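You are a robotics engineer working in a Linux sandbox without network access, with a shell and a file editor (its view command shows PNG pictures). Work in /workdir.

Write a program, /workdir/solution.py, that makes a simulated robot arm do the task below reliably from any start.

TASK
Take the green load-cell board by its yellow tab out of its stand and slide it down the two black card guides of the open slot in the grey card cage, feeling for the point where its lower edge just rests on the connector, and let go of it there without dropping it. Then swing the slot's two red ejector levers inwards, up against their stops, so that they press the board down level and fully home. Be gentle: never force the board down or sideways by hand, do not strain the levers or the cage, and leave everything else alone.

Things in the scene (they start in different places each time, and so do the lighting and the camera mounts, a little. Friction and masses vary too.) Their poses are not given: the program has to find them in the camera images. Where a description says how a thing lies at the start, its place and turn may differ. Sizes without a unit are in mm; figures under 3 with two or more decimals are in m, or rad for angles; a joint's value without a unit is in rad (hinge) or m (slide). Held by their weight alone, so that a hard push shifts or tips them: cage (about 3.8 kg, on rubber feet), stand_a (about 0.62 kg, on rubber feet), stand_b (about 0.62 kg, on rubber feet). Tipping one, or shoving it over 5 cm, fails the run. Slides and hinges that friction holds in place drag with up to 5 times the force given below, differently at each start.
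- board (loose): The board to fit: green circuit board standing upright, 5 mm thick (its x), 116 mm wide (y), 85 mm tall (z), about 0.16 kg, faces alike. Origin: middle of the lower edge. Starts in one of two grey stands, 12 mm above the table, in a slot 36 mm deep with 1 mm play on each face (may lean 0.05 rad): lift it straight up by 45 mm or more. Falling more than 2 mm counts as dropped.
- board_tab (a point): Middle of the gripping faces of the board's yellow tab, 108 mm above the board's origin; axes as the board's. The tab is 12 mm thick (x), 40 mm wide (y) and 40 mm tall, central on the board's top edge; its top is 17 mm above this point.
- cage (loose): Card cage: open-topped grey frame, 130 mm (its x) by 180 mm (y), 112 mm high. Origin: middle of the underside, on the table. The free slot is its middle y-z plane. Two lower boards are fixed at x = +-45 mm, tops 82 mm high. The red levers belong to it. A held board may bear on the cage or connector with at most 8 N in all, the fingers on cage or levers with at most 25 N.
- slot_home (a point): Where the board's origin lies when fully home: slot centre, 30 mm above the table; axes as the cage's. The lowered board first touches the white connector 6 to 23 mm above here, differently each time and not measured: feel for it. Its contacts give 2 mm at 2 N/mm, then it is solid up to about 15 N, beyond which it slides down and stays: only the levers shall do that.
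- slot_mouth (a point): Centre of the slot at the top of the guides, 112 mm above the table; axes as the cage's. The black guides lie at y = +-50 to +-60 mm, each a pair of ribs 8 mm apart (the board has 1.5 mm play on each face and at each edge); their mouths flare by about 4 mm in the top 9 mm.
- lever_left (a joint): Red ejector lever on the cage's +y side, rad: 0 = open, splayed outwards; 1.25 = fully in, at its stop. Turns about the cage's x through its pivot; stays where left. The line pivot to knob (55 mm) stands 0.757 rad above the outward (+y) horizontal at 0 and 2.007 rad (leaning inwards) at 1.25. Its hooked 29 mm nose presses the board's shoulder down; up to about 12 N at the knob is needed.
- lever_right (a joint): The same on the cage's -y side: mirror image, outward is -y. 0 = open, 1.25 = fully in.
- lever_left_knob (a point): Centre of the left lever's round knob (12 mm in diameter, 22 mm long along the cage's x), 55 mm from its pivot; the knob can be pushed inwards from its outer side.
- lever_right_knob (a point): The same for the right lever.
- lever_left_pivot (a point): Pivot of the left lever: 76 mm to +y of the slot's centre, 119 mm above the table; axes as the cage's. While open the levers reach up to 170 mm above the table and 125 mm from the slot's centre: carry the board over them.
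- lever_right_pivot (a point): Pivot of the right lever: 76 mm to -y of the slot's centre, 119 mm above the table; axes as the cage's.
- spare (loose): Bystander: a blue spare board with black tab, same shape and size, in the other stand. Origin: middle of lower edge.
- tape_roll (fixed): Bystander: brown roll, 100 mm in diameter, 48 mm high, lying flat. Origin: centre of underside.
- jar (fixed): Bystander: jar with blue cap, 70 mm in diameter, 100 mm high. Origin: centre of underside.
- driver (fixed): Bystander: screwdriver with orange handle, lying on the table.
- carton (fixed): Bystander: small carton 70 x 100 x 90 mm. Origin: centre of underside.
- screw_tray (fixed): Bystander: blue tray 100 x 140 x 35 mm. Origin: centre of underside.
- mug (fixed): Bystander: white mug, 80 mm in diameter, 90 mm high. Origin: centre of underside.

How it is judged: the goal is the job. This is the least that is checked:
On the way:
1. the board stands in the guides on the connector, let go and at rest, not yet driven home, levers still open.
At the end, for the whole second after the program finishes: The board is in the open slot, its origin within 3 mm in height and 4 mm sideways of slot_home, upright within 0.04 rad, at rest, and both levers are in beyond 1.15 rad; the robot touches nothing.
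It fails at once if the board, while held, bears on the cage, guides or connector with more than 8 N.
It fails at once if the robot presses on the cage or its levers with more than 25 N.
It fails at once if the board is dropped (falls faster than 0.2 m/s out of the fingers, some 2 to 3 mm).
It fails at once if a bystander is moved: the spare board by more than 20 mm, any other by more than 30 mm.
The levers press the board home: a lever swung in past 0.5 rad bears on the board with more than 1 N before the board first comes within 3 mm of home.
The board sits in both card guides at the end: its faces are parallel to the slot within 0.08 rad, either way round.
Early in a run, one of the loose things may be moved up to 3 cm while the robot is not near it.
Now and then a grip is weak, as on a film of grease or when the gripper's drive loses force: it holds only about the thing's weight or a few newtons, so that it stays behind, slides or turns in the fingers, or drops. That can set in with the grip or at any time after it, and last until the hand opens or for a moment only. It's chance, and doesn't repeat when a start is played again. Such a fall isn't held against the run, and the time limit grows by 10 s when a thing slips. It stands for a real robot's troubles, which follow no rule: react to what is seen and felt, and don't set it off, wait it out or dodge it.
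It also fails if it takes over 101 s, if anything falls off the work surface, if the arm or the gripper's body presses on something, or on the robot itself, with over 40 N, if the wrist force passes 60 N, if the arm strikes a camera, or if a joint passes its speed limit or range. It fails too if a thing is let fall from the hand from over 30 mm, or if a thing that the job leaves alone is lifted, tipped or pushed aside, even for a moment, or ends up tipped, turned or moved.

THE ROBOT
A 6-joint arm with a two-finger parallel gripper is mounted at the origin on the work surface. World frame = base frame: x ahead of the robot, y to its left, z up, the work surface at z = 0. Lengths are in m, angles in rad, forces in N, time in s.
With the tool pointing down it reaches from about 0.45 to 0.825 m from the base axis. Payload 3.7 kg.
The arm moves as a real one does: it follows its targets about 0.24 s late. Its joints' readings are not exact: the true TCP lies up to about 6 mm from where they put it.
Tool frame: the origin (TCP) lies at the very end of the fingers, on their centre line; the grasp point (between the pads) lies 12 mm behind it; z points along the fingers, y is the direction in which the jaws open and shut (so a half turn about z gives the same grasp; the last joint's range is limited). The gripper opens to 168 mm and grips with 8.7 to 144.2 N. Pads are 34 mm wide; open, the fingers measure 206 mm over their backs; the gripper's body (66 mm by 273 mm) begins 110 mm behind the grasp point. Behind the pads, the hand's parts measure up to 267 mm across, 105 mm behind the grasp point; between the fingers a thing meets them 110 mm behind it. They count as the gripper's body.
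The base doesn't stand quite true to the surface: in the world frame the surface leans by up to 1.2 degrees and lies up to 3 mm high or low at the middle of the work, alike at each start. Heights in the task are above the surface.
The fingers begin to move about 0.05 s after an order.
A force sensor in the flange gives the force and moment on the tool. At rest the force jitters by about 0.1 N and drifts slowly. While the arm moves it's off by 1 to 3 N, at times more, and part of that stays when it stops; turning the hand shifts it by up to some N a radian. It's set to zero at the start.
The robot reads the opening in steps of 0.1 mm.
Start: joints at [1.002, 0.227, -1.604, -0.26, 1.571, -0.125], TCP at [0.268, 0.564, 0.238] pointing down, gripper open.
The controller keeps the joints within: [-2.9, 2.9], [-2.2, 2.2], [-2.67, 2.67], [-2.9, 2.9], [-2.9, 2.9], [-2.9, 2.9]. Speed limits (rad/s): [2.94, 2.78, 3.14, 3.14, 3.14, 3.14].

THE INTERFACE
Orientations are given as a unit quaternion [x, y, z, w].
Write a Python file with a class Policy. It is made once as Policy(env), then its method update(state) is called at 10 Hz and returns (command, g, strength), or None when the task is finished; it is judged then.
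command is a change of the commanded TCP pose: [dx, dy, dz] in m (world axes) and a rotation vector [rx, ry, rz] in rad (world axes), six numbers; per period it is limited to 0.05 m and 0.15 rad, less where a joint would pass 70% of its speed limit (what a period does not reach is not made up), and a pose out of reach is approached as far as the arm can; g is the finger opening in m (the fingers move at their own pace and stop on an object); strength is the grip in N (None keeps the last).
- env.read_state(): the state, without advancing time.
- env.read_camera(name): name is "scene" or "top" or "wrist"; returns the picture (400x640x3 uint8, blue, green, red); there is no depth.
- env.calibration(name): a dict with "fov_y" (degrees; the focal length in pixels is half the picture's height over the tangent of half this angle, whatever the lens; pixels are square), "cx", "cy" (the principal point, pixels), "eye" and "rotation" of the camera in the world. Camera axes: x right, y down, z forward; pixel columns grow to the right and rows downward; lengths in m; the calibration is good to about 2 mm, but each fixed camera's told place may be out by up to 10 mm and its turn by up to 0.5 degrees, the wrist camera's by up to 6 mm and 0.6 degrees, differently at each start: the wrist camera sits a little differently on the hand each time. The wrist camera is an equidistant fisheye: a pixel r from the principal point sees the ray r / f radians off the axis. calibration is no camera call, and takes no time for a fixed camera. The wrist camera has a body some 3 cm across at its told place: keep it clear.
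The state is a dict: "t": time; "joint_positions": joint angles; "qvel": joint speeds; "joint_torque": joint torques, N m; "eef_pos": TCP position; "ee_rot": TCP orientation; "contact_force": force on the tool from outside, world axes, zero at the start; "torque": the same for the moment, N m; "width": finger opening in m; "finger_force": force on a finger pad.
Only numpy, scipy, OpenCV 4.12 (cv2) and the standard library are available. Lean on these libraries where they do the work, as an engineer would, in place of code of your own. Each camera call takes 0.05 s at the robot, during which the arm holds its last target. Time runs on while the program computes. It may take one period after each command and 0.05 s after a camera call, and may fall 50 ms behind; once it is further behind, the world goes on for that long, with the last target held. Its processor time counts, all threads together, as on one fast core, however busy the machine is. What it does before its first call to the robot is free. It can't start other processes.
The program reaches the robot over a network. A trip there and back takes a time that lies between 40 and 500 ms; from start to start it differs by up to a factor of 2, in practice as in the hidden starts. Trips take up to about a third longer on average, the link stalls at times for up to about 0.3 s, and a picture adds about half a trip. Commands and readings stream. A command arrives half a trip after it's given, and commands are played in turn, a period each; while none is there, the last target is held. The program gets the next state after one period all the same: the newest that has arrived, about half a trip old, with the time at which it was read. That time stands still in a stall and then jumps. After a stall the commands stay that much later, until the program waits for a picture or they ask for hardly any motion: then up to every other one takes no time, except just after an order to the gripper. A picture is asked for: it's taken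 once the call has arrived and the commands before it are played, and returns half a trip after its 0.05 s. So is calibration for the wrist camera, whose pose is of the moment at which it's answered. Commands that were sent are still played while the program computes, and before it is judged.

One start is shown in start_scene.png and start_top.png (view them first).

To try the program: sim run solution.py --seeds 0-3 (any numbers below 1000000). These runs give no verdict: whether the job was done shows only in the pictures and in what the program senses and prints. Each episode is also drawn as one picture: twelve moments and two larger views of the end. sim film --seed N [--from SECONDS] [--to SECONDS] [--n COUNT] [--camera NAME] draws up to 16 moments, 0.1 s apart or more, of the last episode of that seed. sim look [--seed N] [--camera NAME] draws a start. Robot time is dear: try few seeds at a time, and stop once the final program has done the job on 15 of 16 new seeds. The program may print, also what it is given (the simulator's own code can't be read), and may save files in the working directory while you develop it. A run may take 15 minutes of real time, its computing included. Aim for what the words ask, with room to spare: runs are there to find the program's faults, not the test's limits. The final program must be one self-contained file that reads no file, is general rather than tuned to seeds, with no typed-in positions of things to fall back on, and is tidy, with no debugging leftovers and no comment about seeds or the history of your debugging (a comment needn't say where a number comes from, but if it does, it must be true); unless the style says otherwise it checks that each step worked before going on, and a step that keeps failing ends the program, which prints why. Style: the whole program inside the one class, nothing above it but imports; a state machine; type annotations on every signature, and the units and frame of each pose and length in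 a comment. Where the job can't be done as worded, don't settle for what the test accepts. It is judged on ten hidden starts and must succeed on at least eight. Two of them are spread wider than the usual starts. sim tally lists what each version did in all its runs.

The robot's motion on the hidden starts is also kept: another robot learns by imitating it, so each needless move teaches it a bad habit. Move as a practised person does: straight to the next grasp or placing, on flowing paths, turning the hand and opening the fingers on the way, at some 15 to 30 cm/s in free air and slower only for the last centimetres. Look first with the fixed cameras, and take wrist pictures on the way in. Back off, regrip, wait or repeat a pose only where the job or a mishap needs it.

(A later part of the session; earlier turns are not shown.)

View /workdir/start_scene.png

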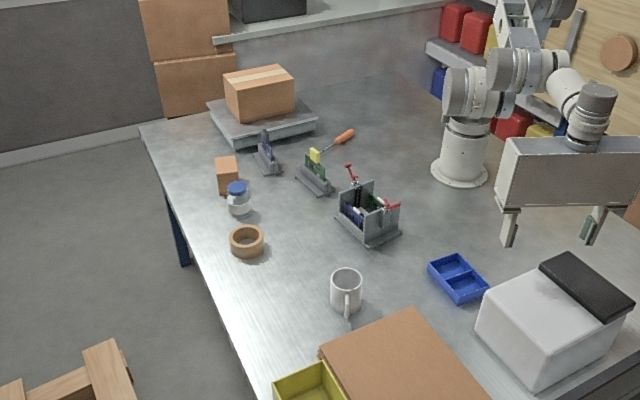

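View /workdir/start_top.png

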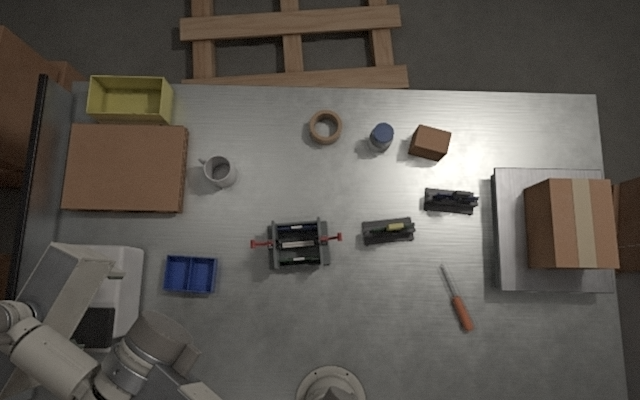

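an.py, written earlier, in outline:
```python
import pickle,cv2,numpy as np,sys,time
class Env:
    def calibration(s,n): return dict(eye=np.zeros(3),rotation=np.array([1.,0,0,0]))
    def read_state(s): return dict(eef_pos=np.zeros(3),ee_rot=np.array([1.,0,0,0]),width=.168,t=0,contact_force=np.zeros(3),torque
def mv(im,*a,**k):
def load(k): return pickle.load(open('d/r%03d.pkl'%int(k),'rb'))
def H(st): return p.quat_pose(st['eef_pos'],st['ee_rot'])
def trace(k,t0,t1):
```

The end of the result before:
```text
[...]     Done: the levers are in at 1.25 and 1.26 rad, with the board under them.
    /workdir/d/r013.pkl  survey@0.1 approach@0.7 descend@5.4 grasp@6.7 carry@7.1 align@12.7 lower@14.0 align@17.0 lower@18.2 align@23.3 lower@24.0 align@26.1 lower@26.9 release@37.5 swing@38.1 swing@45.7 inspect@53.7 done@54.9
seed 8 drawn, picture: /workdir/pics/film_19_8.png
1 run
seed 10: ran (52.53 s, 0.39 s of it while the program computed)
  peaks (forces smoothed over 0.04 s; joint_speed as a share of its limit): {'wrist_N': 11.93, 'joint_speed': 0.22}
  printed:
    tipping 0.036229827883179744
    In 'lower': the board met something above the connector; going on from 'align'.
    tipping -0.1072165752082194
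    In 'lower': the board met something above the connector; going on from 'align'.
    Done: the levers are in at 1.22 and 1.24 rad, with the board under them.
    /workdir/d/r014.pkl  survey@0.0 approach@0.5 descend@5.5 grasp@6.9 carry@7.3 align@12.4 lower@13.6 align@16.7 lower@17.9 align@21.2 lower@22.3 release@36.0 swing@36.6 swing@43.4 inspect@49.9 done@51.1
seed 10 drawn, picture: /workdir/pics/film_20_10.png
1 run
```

```bash
cd /workdir && export OMP_NUM_THREADS=1 OPENBLAS_NUM_THREADS=1; f(){ python3 an.py $1 $2 $3 | awk "NR%$4==0" | sed 's/w [0-9].*//' | cut -c1-150; echo; }; f 13 12 29 2;  f 14 15 25.5 2; python3 sm.py 13 14
```

```text
12.18 carry tcp [-13.38  -2.22 285.41] lead [ 13.75   1.95 -42.94] bz 193.7 F [-1.13  0.93  2.15] T [-0.86  7.93 -0.35] 
12.38 carry tcp [ -2.69  -0.58 267.66] lead [  3.06   0.3  -50.73] bz 176.0 F [ 1.37 -0.43  1.42] T [ 0.97 -8.88  0.08] 
12.59 carry tcp [  0.7   -0.02 245.96] lead [ -0.33  -0.25 -35.27] bz 154.3 F [ 0.58 -0.05  1.27] T [-0.23 -2.18 -0.36] 
12.78 align tcp [  0.59   0.   223.38] lead [ -0.22  -0.28 -12.69] bz 131.7 F [ 0.07  0.59 -0.25] T [-8.32 -2.19 -0.05] 
12.99 align tcp [  0.69  -0.01 213.37] lead [-0.31 -0.27 -2.68] bz 121.7 F [ 0.26  0.12 -0.32] T [-6.81 -0.09 -0.13] 
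13.40 align tcp [  1.13  -0.32 211.91] lead [-0.44 -0.33 -1.08] bz 119.4 F [ 0.16 -0.05  0.32] T [-5.75 -1.33 -0.45] 
13.68 align tcp [  1.03  -0.33 211.62] lead [-0.29 -0.34 -3.06] bz 119.1 F [-0.02  0.28  0.47] T [-5.88 -1.23 -0.99] 
13.87 align tcp [  1.07  -0.34 211.29] lead [-0.3  -0.33 -3.82] bz 118.8 F [0.13 0.28 0.81] T [-6.03 -0.09  0.05] 
14.06 lower tcp [  1.04  -0.3  209.56] lead [-0.86 -0.11 -2.59] bz 117.1 F [0.21 0.59 0.46] T [-8.16 -0.92 -0.73] 
14.27 lower tcp [  0.96  -0.27 208.13] lead [-1.33 -0.13 -1.65] bz 115.7 F [0.33 0.21 0.62] T [-11.71  -3.08  -0.6 ] 
14.46 lower tcp [  0.59  -0.3  207.3 ] lead [-0.96 -0.11 -1.33] bz 114.8 F [ 0.62 -0.05  0.68] T [-15.47  -1.96   0.04] 
14.66 lower tcp [  0.03  -0.26 206.48] lead [-0.4  -0.15 -1.01] bz 114.0 F [ 0.51 -0.42  0.61] T [-30.02  -5.25  -0.25] 
14.87 lower tcp [ -0.01  -0.18 206.46] lead [-0.36 -0.31 -1.49] bz 114.0 F [ 0.7  -0.86  0.54] T [-41.63  -3.73  -0.05] 
15.07 lower tcp [  0.01  -0.18 206.25] lead [-0.38 -0.41 -1.78] bz 113.8 F [ 0.73 -1.14  0.53] T [-43.41  -1.78  -0.13] 
15.28 lower tcp [  0.02  -0.18 205.97] lead [-0.39 -0.52 -2.  ] bz 113.5 F [ 0.6  -0.77  0.92] T [-44.07  -1.93  -0.21] 
15.47 lower tcp [  0.03  -0.19 205.59] lead [-0.4  -0.6  -2.12] bz 113.1 F [ 0.37 -0.9   1.23] T [-42.21  -3.36  -0.35] 
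15.66 lower tcp [ -0.1   -0.18 204.71] lead [-0.26 -0.71 -1.74] bz 112.2 F [ 0.27 -0.81  0.82] T [-41.06  -2.74  -0.93] 
15.88 lower tcp [ -0.09  -0.17 204.14] lead [-0.28 -0.82 -1.67] bz 111.7 F [ 0.25 -1.22  1.86] T [-46.72   5.63   1.04] 
16.07 lower tcp [  0.08  -0.2  203.91] lead [-0.45 -0.79 -0.36] bz 111.4 F [-0.24 -1.48  3.76] T [-40.19  17.78   3.57] 
16.27 lower tcp [  0.17  -0.35 203.69] lead [-0.53 -0.64 -0.14] bz 111.2 F [-0.57 -1.15  4.97] T [-15.01  26.37   4.48] 
16.46 lower tcp [ -0.02  -0.42 203.54] lead [-0.35 -0.57  0.26] bz 111.1 F [ 0.41 -0.21  5.99] T [  6.86 -12.44  -2.07] 
16.66 lower tcp [ -0.18  -0.47 203.53] lead [-0.19 -0.52  3.48] bz 111.1 F [ 0.99 -0.28  5.45] T [ 16.54 -30.44  -4.93] 
16.87 lower tcp [ -0.43  -0.5  203.77] lead [ 0.06 -0.49  4.78] bz 111.3 F [0.66 0.02 2.95] T [ 10.64 -16.93  -3.03] 
17.07 align tcp [ -0.63  -0.52 206.  ] lead [ 0.26 -0.47  2.55] bz 113.5 F [0.19 0.66 0.97] T [-2.5  -1.17 -1.04] 
17.27 align tcp [ -0.13  -0.54 208.57] lead [-0.24 -0.45 -0.03] bz 116.1 F [-0.04  0.57  0.4 ] T [-0.3  -1.49 -0.39] 
17.82 align tcp [ -0.29  -0.68 208.88] lead [-0.32 -0.28 -0.85] bz 116.6 F [-0.25  0.63 -0.26] T [ 1.16 -0.88 -1.39] 
18.02 align tcp [ -0.29  -0.71 208.91] lead [-0.32 -0.24 -1.6 ] bz 116.7 F [-0.07  0.5  -0.24] T [ 0.48 -0.86 -1.24] 
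18.23 lower tcp [ -0.28  -0.73 208.92] lead [-0.02 -0.52 -1.67] bz 116.7 F [-0.16  0.44 -0.36] T [ 0.72 -1.03 -0.29] 
18.43 lower tcp [  0.22  -0.67 209.21] lead [-0.22 -1.18 -2.46] bz 117.0 F [ 0.1   0.29 -0.1 ] T [ 1.13 -0.84 -1.15] 
18.62 lower tcp [  0.1   -0.8  208.32] lead [-0.11 -1.54 -2.07] bz 116.1 F [0.36 0.31 0.17] T [ 1.17  0.71 -0.88] 
18.82 lower tcp [  0.27  -1.4  207.39] lead [-0.27 -0.93 -1.64] bz 115.1 F [0.11 0.67 0.14] T [-0.28 -1.38 -1.2 ] 
19.02 lower tcp [  0.33  -1.91 206.93] lead [-0.34 -0.43 -1.68] bz 114.7 F [-0.26  0.24  0.38] T [ 0.08  0.85 -0.72] 
19.23 lower tcp [  0.31  -2.   206.39] lead [-0.31 -0.34 -1.64] bz 114.1 F [-0.02  0.52  0.44] T [-0.15 -1.62 -1.75] 
19.43 lower tcp [  0.32  -2.   205.87] lead [-0.33 -0.33 -1.62] bz 113.6 F [-0.31  0.43  0.86] T [-0.97 -0.46 -2.34] 
19.63 lower tcp [  0.31  -2.02 205.35] lead [-0.31 -0.31 -1.6 ] bz 113.1 F [-0.36  0.79  0.93] T [-0.93 -0.2  -2.65] 
19.82 lower tcp [  0.32  -2.01 204.9 ] lead [-0.33 -0.33 -1.65] bz 112.6 F [-0.4   0.83  0.41] T [-0.5  -0.82 -0.65] 
20.02 lower tcp [  0.3   -2.02 204.39] lead [-0.31 -0.31 -1.64] bz 112.1 F [-0.13  0.73  0.4 ] T [ 0.27 -0.2  -1.71] 
20.23 lower tcp [  0.31  -2.01 203.87] lead [-0.31 -0.33 -1.62] bz 111.6 F [-0.15  0.83  0.31] T [-0.57  0.29 -1.82] 
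20.43 lower tcp [  0.32  -2.02 203.38] lead [-0.32 -0.32 -1.63] bz 111.1 F [-0.56  0.27  0.61] T [-0.71  0.19 -0.4 ] 
20.62 lower tcp [  0.32  -2.03 202.87] lead [-0.32 -0.31 -1.62] bz 110.6 F [-0.28  0.16  0.39] T [-0.08 -0.49 -1.17] 
20.83 lower tcp [  0.29  -2.   202.32] lead [-0.3  -0.33 -1.57] bz 110.1 F [-0.18  0.4   0.72] T [-0.85 -0.17 -2.15] 
21.02 lower tcp [  0.31  -2.02 201.87] lead [-0.32 -0.31 -1.62] bz 109.6 F [-0.59  0.47  0.99] T [-1.28  0.62 -1.89] 
21.23 lower tcp [  0.3   -2.08 201.36] lead [-0.31 -0.26 -1.61] bz 109.1 F [-0.4   0.15  0.55] T [-0.31 -0.08 -0.9 ] 
21.43 lower tcp [  0.3   -2.05 200.83] lead [-0.3  -0.29 -1.58] bz 108.6 F [-0.46  0.31  0.68] T [-0.07  0.23 -1.46] 
21.62 lower tcp [  0.31  -2.08 200.38] lead [-0.31 -0.26 -1.68] bz 108.1 F [-0.02  0.23  0.38] T [ 0.43  0.09 -1.09] 
21.82 lower tcp [  0.33  -2.08 199.89] lead [-0.33 -0.25 -1.91] bz 107.6 F [-0.19  0.29  0.78] T [-1.37  0.52 -1.35] 
22.03 lower tcp [  0.31  -2.07 199.3 ] lead [-0.31 -0.26 -2.92] bz 107.1 F [-0.22  0.06  0.84] T [-0.85 -0.86 -0.96] 
22.23 lower tcp [  0.33  -2.06 198.57] lead [-0.34 -0.28 -5.78] bz 106.3 F [-0.78  0.2   1.  ] T [-1.79 -0.64 -1.5 ] 
22.43 lower tcp [  0.96  -2.02 197.88] lead [-0.96 -0.31 -0.26] bz 105.6 F [-2.57  0.38 10.85] T [-22.2   96.64  -4.46] 
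22.63 lower tcp [  1.73  -1.96 197.48] lead [-1.74 -0.37  0.14] bz 105.2 F [-5.12 -0.21 20.49] T [-39.32 198.83  -3.78] 
22.82 lower tcp [  0.96  -2.02 197.67] lead [-0.97 -0.32  0.05] bz 105.4 F [-2.86 -0.18 12.68] T [-22.    96.03  -5.31] 
23.03 lower tcp [  0.78  -2.03 197.79] lead [-0.78 -0.31  1.21] bz 105.5 F [-1.56  0.   10.85] T [-15.88  47.54  -4.84] 
23.23 lower tcp [  0.68  -2.04 197.86] lead [-0.69 -0.3   1.76] bz 105.6 F [-0.7  -0.05  8.82] T [-15.34  14.15  -4.11] 
23.43 align tcp [ -0.1   -2.1  198.04] lead [ 0.09 -0.23  1.58] bz 105.8 F [-0.36  0.1   0.81] T [ 1.15  3.28 -0.37] 
23.63 align tcp [ -0.04  -2.1  199.16] lead [ 0.03 -0.23  0.46] bz 106.9 F [-0.45 -0.1  -0.06] T [ 0.63 -1.59 -0.11] 
24.04 lower tcp [  0.22  -1.97 199.85] lead [-0.25 -0.28 -0.65] bz 107.8 F [-0.32  0.16 -0.01] T [ 0.17 -0.63 -0.59] 
24.36 lower tcp [  0.26  -1.99 199.92] lead [-0.29 -0.26 -1.27] bz 107.9 F [-0.24  0.26  0.15] T [ 0.29 -1.37 -0.91] 
24.56 lower tcp [  0.27  -1.97 199.95] lead [-0.31 -0.27 -1.94] bz 107.9 F [-0.42  0.1   0.07] T [ 0.29 -0.58 -0.28] 
24.75 lower tcp [  0.69  -1.93 200.24] lead [-0.72 -0.32 -3.5 ] bz 108.2 F [-0.34  0.12  0.1 ] T [ 0.21 -2.16 -0.97] 
24.96 lower tcp [  0.53  -1.93 199.32] lead [-0.57 -0.31 -5.46] bz 107.3 F [0.35 0.41 0.32] T [ 0.51 -0.13 -1.2 ] 
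25.17 lower tcp [  0.68  -1.94 197.82] lead [-0.72 -0.31 -0.5 ] bz 105.8 F [-1.11  0.36  6.57] T [-18.96  46.16  -0.21] 
25.36 lower tcp [  2.01  -1.81 197.24] lead [-2.05 -0.43  0.07] bz 105.2 F [-5.37 -0.45 23.5 ] T [-26.2  211.89  -7.  ] 
25.57 lower tcp [  1.45  -1.87 197.33] lead [-1.48 -0.38 -0.01] bz 105.3 F [-3.94  0.08 15.8 ] T [ -1.74 135.56 -10.51] 
25.76 lower tcp [  0.89  -1.92 197.56] lead [-0.92 -0.32  0.38] bz 105.5 F [-1.34  0.28 10.26] T [ 5.58 40.86 -8.32] 
25.97 lower tcp [  0.81  -1.94 197.64] lead [-0.84 -0.3   1.58] bz 105.6 F [-0.53  0.72  9.31] T [ 6.6  11.93 -7.19] 
26.06 align tcp [  0.73  -1.96 197.71] lead [-0.77 -0.29  1.61] bz 105.7 F [0.19 0.49 7.93] T [  5.74 -15.41  -6.38] 
26.35 align tcp [ -0.38  -2.04 198.05] lead [ 0.34 -0.2   1.27] bz 106.0 F [0.71 0.23 0.2 ] T [-0.65 -1.39  0.13] 
26.56 align tcp [  0.16  -1.99 199.46] lead [-0.19 -0.25 -0.14] bz 107.4 F [-0.09  0.36  0.36] T [ 0.2  -1.27 -0.85] 
27.05 lower tcp [  0.27  -1.91 199.92] lead [-0.3  -0.31 -1.02] bz 107.7 F [-0.07  0.39  0.05] T [ 0.27 -0.67 -0.69] 
27.25 lower tcp [  0.25  -1.92 199.91] lead [-0.27 -0.31 -1.63] bz 107.7 F [-0.1   0.31  0.15] T [ 0.52 -0.42 -0.21] 
27.46 lower tcp [  0.37  -1.89 200.01] lead [-0.4  -0.33 -2.92] bz 107.8 F [ 0.03  0.27 -0.06] T [-0.61  0.34 -0.25] 
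27.66 lower tcp [  0.7   -1.87 199.91] lead [-0.73 -0.35 -5.51] bz 107.7 F [-0.12  0.46  0.52] T [ 0.67  0.55 -1.1 ] 
27.85 lower tcp [  0.44  -1.89 198.14] lead [-0.47 -0.33 -9.77] bz 105.9 F [-0.1   0.58  1.7 ] T [1.26 1.35 0.06] 
28.05 lower tcp [  1.75  -1.81 197.38] lead [-1.78 -0.41 -0.15] bz 105.1 F [-5.14  0.45 20.06] T [-19.92 181.26  -2.63] 
28.25 lower tcp [ -0.1   -1.5  192.35] lead [ 0.07 -0.72  4.87] bz 100.1 F [0.22 0.4  0.1 ] T [ 0.99 -7.11 -2.43] 
28.45 lower tcp [  0.04  -1.78 195.65] lead [-0.07 -0.45  0.56] bz 103.4 F [-0.3   0.27  0.42] T [ 0.09 15.54 -4.26] 
28.66 lower tcp [  0.15  -1.87 197.26] lead [-0.19 -0.35 -4.82] bz 105.0 F [-0.67  0.33 -0.06] T [ 2.07 18.41 -3.83] 
28.83 lower tcp [  0.42  -1.89 197.5 ] lead [ -0.46  -0.33 -12.46] bz 105.3 F [-0.74  0.46  0.23] T [-0.39 18.47  1.42] 

15.14 lower tcp [  0.31   0.31 204.26] lead [-0.15 -0.41 -1.6 ] bz 112.6 F [0.27 0.37 0.  ] T [-2.66  0.76  1.6 ] 
15.34 lower tcp [  0.35   0.31 203.78] lead [-0.19 -0.41 -1.61] bz 112.1 F [-0.01  0.5   0.28] T [-3.25  1.08  0.98] 
15.54 lower tcp [  0.39   0.33 203.37] lead [-0.23 -0.43 -1.71] bz 111.7 F [0.14 0.42 0.45] T [-1.9   1.16  0.85] 
15.74 lower tcp [  0.44   0.4  202.97] lead [-0.28 -0.5  -0.5 ] bz 111.3 F [-0.07  1.49  1.99] T [27.56  8.37  0.7 ] 
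15.93 lower tcp [  0.44   0.38 202.5 ] lead [-0.28 -0.48 -0.03] bz 110.8 F [0.34 1.54 2.11] T [34.15  1.62 -0.01] 
16.14 lower tcp [  0.41   0.38 202.43] lead [-0.25 -0.48  0.04] bz 110.8 F [0.38 1.56 2.4 ] T [37.36 -8.59  2.19] 
16.32 lower tcp [ -0.     0.25 202.11] lead [ 0.16 -0.34  1.89] bz 110.4 F [0.84 1.6  1.86] T [ 38.14 -21.18   3.16] 
16.53 lower tcp [ -0.     0.21 202.27] lead [ 0.16 -0.31  4.94] bz 110.6 F [0.55 1.08 0.75] T [21.39 -4.38  0.89] 
16.74 align tcp [ -0.05   0.22 203.58] lead [ 0.21 -0.32  3.88] bz 111.9 F [0.1  0.74 0.06] T [3.98 1.95 0.55] 
16.94 align tcp [  0.36   0.34 206.98] lead [-0.2  -0.44  0.48] bz 115.3 F [0.29 0.43 0.02] T [-1.42  1.17  1.6 ] 
17.36 align tcp [  0.1    0.08 206.8 ] lead [-0.12 -0.39 -0.42] bz 115.7 F [-0.03  0.24 -0.26] T [2.51 1.71 0.01] 
17.59 align tcp [  0.12   0.11 206.9 ] lead [-0.12 -0.46 -0.73] bz 115.8 F [-0.13 -0.08 -0.24] T [ 1.66  2.71 -1.15] 
17.81 align tcp [  0.14   0.1  206.96] lead [-0.13 -0.47 -0.89] bz 115.9 F [ 0.11  0.11 -0.24] T [2.88 2.49 0.11] 
18.01 lower tcp [  0.22  -0.05 206.98] lead [ 0.08 -0.92 -0.91] bz 115.9 F [ 0.09  0.37 -0.3 ] T [ 6.97  0.82 -0.35] 
18.21 lower tcp [  0.24  -0.08 206.97] lead [ 0.05 -1.5  -0.9 ] bz 115.9 F [ 0.29  0.36 -0.23] T [ 6.63  1.01 -0.1 ] 
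18.41 lower tcp [  0.55  -0.46 207.09] lead [-0.26 -1.71 -1.27] bz 116.0 F [ 0.01  0.81 -0.17] T [ 5.57  2.37 -0.63] 
18.61 lower tcp [  0.71  -0.98 206.89] lead [-0.41 -1.79 -1.57] bz 115.8 F [-0.09  0.57 -0.3 ] T [ 7.06  0.98 -0.34] 
18.81 lower tcp [  0.47  -1.66 206.14] lead [-0.17 -1.26 -1.32] bz 115.1 F [-0.12  0.53 -0.27] T [ 8.29  2.12 -0.88] 
19.01 lower tcp [  0.45  -2.19 205.88] lead [-0.15 -0.74 -1.56] bz 114.8 F [-0.09  0.4  -0.1 ] T [ 7.26  0.75 -0.76] 
19.21 lower tcp [  0.46  -2.4  205.54] lead [-0.16 -0.52 -1.72] bz 114.5 F [-0.32  0.58  0.04] T [ 7.91  1.13 -0.56] 
19.41 lower tcp [  0.49  -2.43 205.29] lead [-0.2  -0.49 -1.97] bz 114.2 F [-0.24  0.65  0.29] T [ 7.94  1.14 -0.59] 
19.60 lower tcp [  0.54  -2.43 205.1 ] lead [-0.25 -0.49 -2.28] bz 114.0 F [-0.21  0.5   0.12] T [ 7.75  0.56 -0.08] 
19.81 lower tcp [  0.47  -2.44 204.18] lead [-0.17 -0.48 -1.86] bz 113.1 F [-0.44  0.53  0.6 ] T [ 7.34 -0.03 -0.81] 
20.01 lower tcp [  0.46  -2.45 203.51] lead [-0.16 -0.47 -1.69] bz 112.4 F [-0.42  0.06  0.65] T [ 9.61  1.59 -0.65] 
20.21 lower tcp [  0.58  -2.4  203.2 ] lead [-0.28 -0.52 -0.5 ] bz 112.1 F [-0.41  1.24  2.31] T [23.06  7.99 -0.85] 
20.39 lower tcp [  0.58  -2.37 202.74] lead [-0.28 -0.55 -0.04] bz 111.7 F [-0.11  1.54  2.57] T [33.28  0.87 -0.32] 
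20.61 lower tcp [  0.5   -2.35 202.6 ] lead [-0.2  -0.57  0.09] bz 111.5 F [0.34 1.48 3.03] T [ 35.07 -14.59   1.48] 
20.81 lower tcp [  0.11  -2.51 202.34] lead [ 0.19 -0.41  1.89] bz 111.3 F [0.14 1.61 1.85] T [ 36.47 -17.4    1.99] 
21.00 lower tcp [  0.09  -2.52 202.47] lead [ 0.21 -0.4   4.97] bz 111.4 F [-0.02  0.92  0.89] T [21.25 -4.8  -0.08] 
21.21 align tcp [  0.12  -2.51 204.24] lead [ 0.17 -0.41  3.45] bz 113.2 F [ 0.11 -0.19 -0.09] T [ 1.78  1.44 -1.17] 
21.41 align tcp [  0.48  -2.44 207.44] lead [-0.19 -0.49  0.26] bz 116.4 F [-0.19  0.38 -0.31] T [-0.8   3.35  0.26] 
21.80 align tcp [  0.36  -2.49 207.92] lead [-0.1  -0.46 -0.48] bz 116.8 F [ 0.27  0.19 -0.53] T [0.89 3.6  0.48] 
22.00 align tcp [  0.37  -2.51 207.98] lead [-0.02 -0.44 -1.46] bz 116.9 F [ 0.11  0.1  -0.65] T [0.18 3.58 0.55] 
22.18 align tcp [  0.42  -2.51 208.08] lead [-0.02 -0.44 -1.99] bz 117.0 F [ 0.27  0.2  -0.71] T [1.34 3.27 0.55] 
22.40 lower tcp [  0.52  -2.61 207.99] lead [-0.18  0.26 -1.9 ] bz 116.9 F [ 0.01  0.65 -0.55] T [9.92 1.34 0.84] 
22.60 lower tcp [  0.37  -2.68 206.81] lead [-0.04  0.93 -1.22] bz 115.7 F [ 0.23  0.68 -0.16] T [9.57 0.9  0.1 ] 
22.79 lower tcp [  0.63  -2.61 206.59] lead [-0.29  1.38 -1.5 ] bz 115.5 F [ 0.32  0.31 -0.1 ] T [1.08 1.24 0.1 ] 
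23.00 lower tcp [  0.68  -1.97 206.17] lead [-0.35  0.74 -1.58] bz 115.1 F [ 0.11  0.38 -0.1 ] T [-0.63  0.24  1.11] 
23.20 lower tcp [  0.67  -1.1  205.85] lead [-0.34 -0.13 -1.77] bz 114.8 F [ 0.15  0.11 -0.22] T [-1.4   1.15 -1.1 ] 
23.40 lower tcp [  0.96  -0.76 205.82] lead [-0.62 -0.47 -2.23] bz 114.7 F [ 0.12 -0.05 -0.09] T [-1.79  1.41 -1.12] 
23.60 lower tcp [  0.79  -0.74 205.14] lead [-0.46 -0.49 -2.05] bz 114.1 F [0.23 0.2  0.15] T [-2.2   1.41 -0.13] 
23.80 lower tcp [  0.59  -0.77 204.33] lead [-0.26 -0.46 -1.75] bz 113.2 F [ 0.2  0.5 -0. ] T [-2.77  1.85  1.76] 
24.00 lower tcp [  0.53  -0.8  203.74] lead [-0.2  -0.43 -1.66] bz 112.7 F [0.28 0.37 0.13] T [-3.62  0.44  0.13] 
24.20 lower tcp [  0.5   -0.79 203.2 ] lead [-0.16 -0.44 -1.61] bz 112.1 F [0.06 0.13 0.14] T [-2.37  0.45  0.68] 
24.40 lower tcp [  0.48  -0.8  202.68] lead [-0.15 -0.43 -1.59] bz 111.6 F [0.28 0.13 0.31] T [-3.21  1.    0.08] 
24.59 lower tcp [  0.48  -0.77 202.21] lead [-0.15 -0.45 -1.63] bz 111.1 F [0.35 0.2  0.44] T [-2.9   0.66  0.09] 
24.78 lower tcp [  0.49  -0.79 201.73] lead [-0.15 -0.44 -1.65] bz 110.7 F [0.19 0.29 0.45] T [-5.54 -1.08  0.89] 
24.98 lower tcp [  0.48  -0.81 201.24] lead [-0.14 -0.42 -1.66] bz 110.2 F [0.31 0.3  0.56] T [-3.7  -1.27  0.51] 
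25.19 lower tcp [  0.49  -0.81 200.73] lead [-0.16 -0.42 -1.64] bz 109.6 F [0.2  0.28 0.03] T [-2.89 -0.61  0.94] 
25.40 lower tcp [  0.47  -0.79 200.19] lead [-0.13 -0.44 -1.6 ] bz 109.1 F [0.25 0.17 0.21] T [-2.72  0.66  0.01] 

== run 13
 lower: endz 41.2 maxFz 23.8 preFz -0.99..23.78 side x -6.05..1.01 y -1.33..1.79 held [-0.07  0.1  92.47] [-2.56 -0.35  0.17] cage n [ 10.     0.   999.95] [547.1  225.4    1.84]
 lever +1 stop 74.7 z 164.0 peak 15.1 [-1.63 13.13  7.37] 132:5/-4 122:5/-5 112:7/-3 104:7/-2 96:7/1 88:13/0 80:11/7
 lever -1 stop 74.6 z 164.7 peak 11.8 [ -3.2  -10.38   4.52] 132:7/1 122:8/4 112:6/-0 104:5/0 96:5/-1 88:6/-5 80:6/-3
 fits c0:0.93 s0:0.70 h2:0.80 s2:0.73 s2:0.73 c3:0.39 c3:0.92 b3:0.71 b3:0.71 c4:0.79 b4:0.72 b4:0.77 c5:0.82 b5:0.74 b5:0.75 c6:0.82 b6:0.75 b6:0.72 c7:0.81 b7:0.69 b7:0.73 b8:0.63 c9:0.81 h9:0.69 h9:0.69 b9:0.64
 cage moved [ -1.71  -3.1  111.95] hand [-2.05 -1.83 -0.96]
== run 14
 lower: endz 36.3 maxFz 3.6 preFz -0.55..3.03 side x -0.24..0.65 y -0.17..1.09 held [-0.56 -0.6  91.66] [ 2.05 -0.51 -0.6 ] cage n [ 10.     0.   999.95] [639.82 122.     0.98]
 lever +1 stop 74.8 z 164.5 peak 12.6 [ 4.18 10.42 -5.81] 132:4/-2 122:5/2 112:6/3 104:4/3 96:4/0 88:4/-2 80:10/-4
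 lever -1 stop 74.6 z 164.6 peak 11.7 [-4.04 -9.72  5.15] 132:3/-3 122:3/-2 112:3/-4 104:2/-2 96:3/1 88:3/0 80:4/-2
 fits c0:0.93 s0:0.72 h2:0.81 s2:0.37 s2:0.84 c3:0.22 c3:0.88 b3:0.76 c4:0.85 b4:0.84 c5:0.84 b5:0.70 b5:0.83 c6:0.81 b6:0.76 b7:0.83 c8:0.82 h8:0.56 h8:0.69 b8:0.82
 cage moved [  0.92   2.89 113.81] hand [-3.86 -4.37  3.67]
```

```bash
cd /workdir && export OMP_NUM_THREADS=1 OPENBLAS_NUM_THREADS=1; cat > z8.py <<'E'
from an import *
for k in sys.argv[1:]:
    P,L,F=load(k);C=[f for f in F if f['name']=='cage_shape' and P[f['pic']]['state']=='align'][0]['pose'];C=p.levelled(C,.112);print('run',k)
    for f in F:
        q=P[f['pic']]
        if q['state'] not in('carry','align'): continue
        if f['name']=='cage_shape': print('  ',f['pic'],'cage',p.local(C,f['pose']@p.pose((0,0,.112)))*1e3,p.turn_between(C,f['pose'])@C[:3,:3]*1e3,'%.2f'%f['match'])
        else: h=np.linalg.inv(H(q['st']))@f['pose'];print('  ',f['pic'],'held',h[:3,3]*1e3,p.turn_between(p.grip.T,h)*1e3,'%.2f'%f['match'])
    h0=[l for l in L if l['state']=='lower'][0]['held'];pv=None
    for l in L:
        if l['state']=='lower':
            B=H(l['st'])@h0;b=p.local(C,B)*1e3
            for z in(112.5,106.5):
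                if pv is not None and pv>z>=b[2]: print('t %.1f'%l['st']['t'],b,p.turn_between(C,B)@C[:3,:3]*1e3)
            pv=b[2]
E
python3 z8.py 13 14
```

```text
run 13
   3 cage [-19.86  -0.43 111.96] [0.04 0.14 5.2 ] 0.39
   3 cage [  0.32  -0.39 112.33] [-0.22  0.07  2.24] 0.92
   3 held [ 0.27 -0.23 91.69] [-1.59 -0.08  0.3 ] 0.71
   3 held [-1.01 -0.09 92.8 ] [-0.68 -5.91 -0.  ] 0.71
   4 cage [  0.  -0. 112.] [ 1.41 -2.69 -0.  ] 0.79
   4 held [-0.07  0.1  92.47] [-2.56 -0.35  0.17] 0.72
   4 held [-0.83  0.29 94.46] [-1.56  1.97  0.28] 0.77
   5 cage [  0.25  -0.04 112.17] [ 1.4  -3.76  3.04] 0.82
   5 held [ 0.03  0.02 92.25] [-2.65 -0.3   0.44] 0.74
   5 held [-0.25  0.28 94.5 ] [-1.62  7.66  0.33] 0.75
   6 cage [  0.28  -0.12 112.34] [ 1.59 -2.47 -1.81] 0.82
   6 held [ 0.08 -0.13 92.03] [-1.94 -0.32  0.31] 0.75
   6 held [-0.86  0.08 93.54] [-1.69 -2.43  0.23] 0.72
   7 cage [  0.27  -0.14 112.21] [ 1.82 -2.59 -1.58] 0.81
   7 held [ 0.01  0.04 92.24] [-2.47 -0.4   0.42] 0.69
   7 held [-0.76  0.34 94.62] [-1.72  3.66  0.93] 0.73
t 15.7 [  1.79   2.88 112.24] [ 1.08 -0.34 -0.04]
t 19.9 [  2.41   1.05 112.29] [ 1.21 -0.06  3.33]
t 22.2 [  2.46   0.97 106.27] [ 1.07 -0.17  3.28]
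t 25.1 [  2.59   0.97 106.23] [ 1.12 -0.62  3.3 ]
t 27.9 [  2.64   1.04 105.87] [ 1.26 -0.71  3.26]
run 14
   3 cage [-14.8   24.41 112.18] [-0.01 -0.02  0.74] 0.22
   3 cage [ -0.28   0.12 111.48] [-0.29  0.16 -1.97] 0.88
   3 held [-0.61 -0.19 91.84] [ 0.14 -0.26  0.55] 0.76
   4 cage [ -0.  -0. 112.] [0.12 0.03 0.  ] 0.85
   4 held [-0.56 -0.6  91.66] [ 2.05 -0.51 -0.6 ] 0.84
   5 cage [  0.18   0.22 113.07] [ 0.23 -0.17 -3.28] 0.84
   5 held [ 0.52 -0.57 91.07] [ 1.77 -1.13 -0.85] 0.70
   5 held [-1.96 -0.41 92.27] [  0.65 -23.34  -0.56] 0.83
   6 cage [  0.24   0.25 113.26] [-0.05 -1.39 -5.54] 0.81
   6 held [ 2.35 -0.45 91.09] [ 0.09 -1.11 -0.46] 0.76
t 15.2 [ -0.07  -2.87 112.37] [ 1.19 -0.17  0.03]
t 20.3 [  0.4   -5.26 112.4 ] [ 2.29 -0.44 -3.54]
t 24.4 [  0.12  -3.69 112.27] [ 1.89  1.83 -5.46]
t 26.5 [  0.15  -3.68 106.37] [ 1.9   1.74 -5.42]
```

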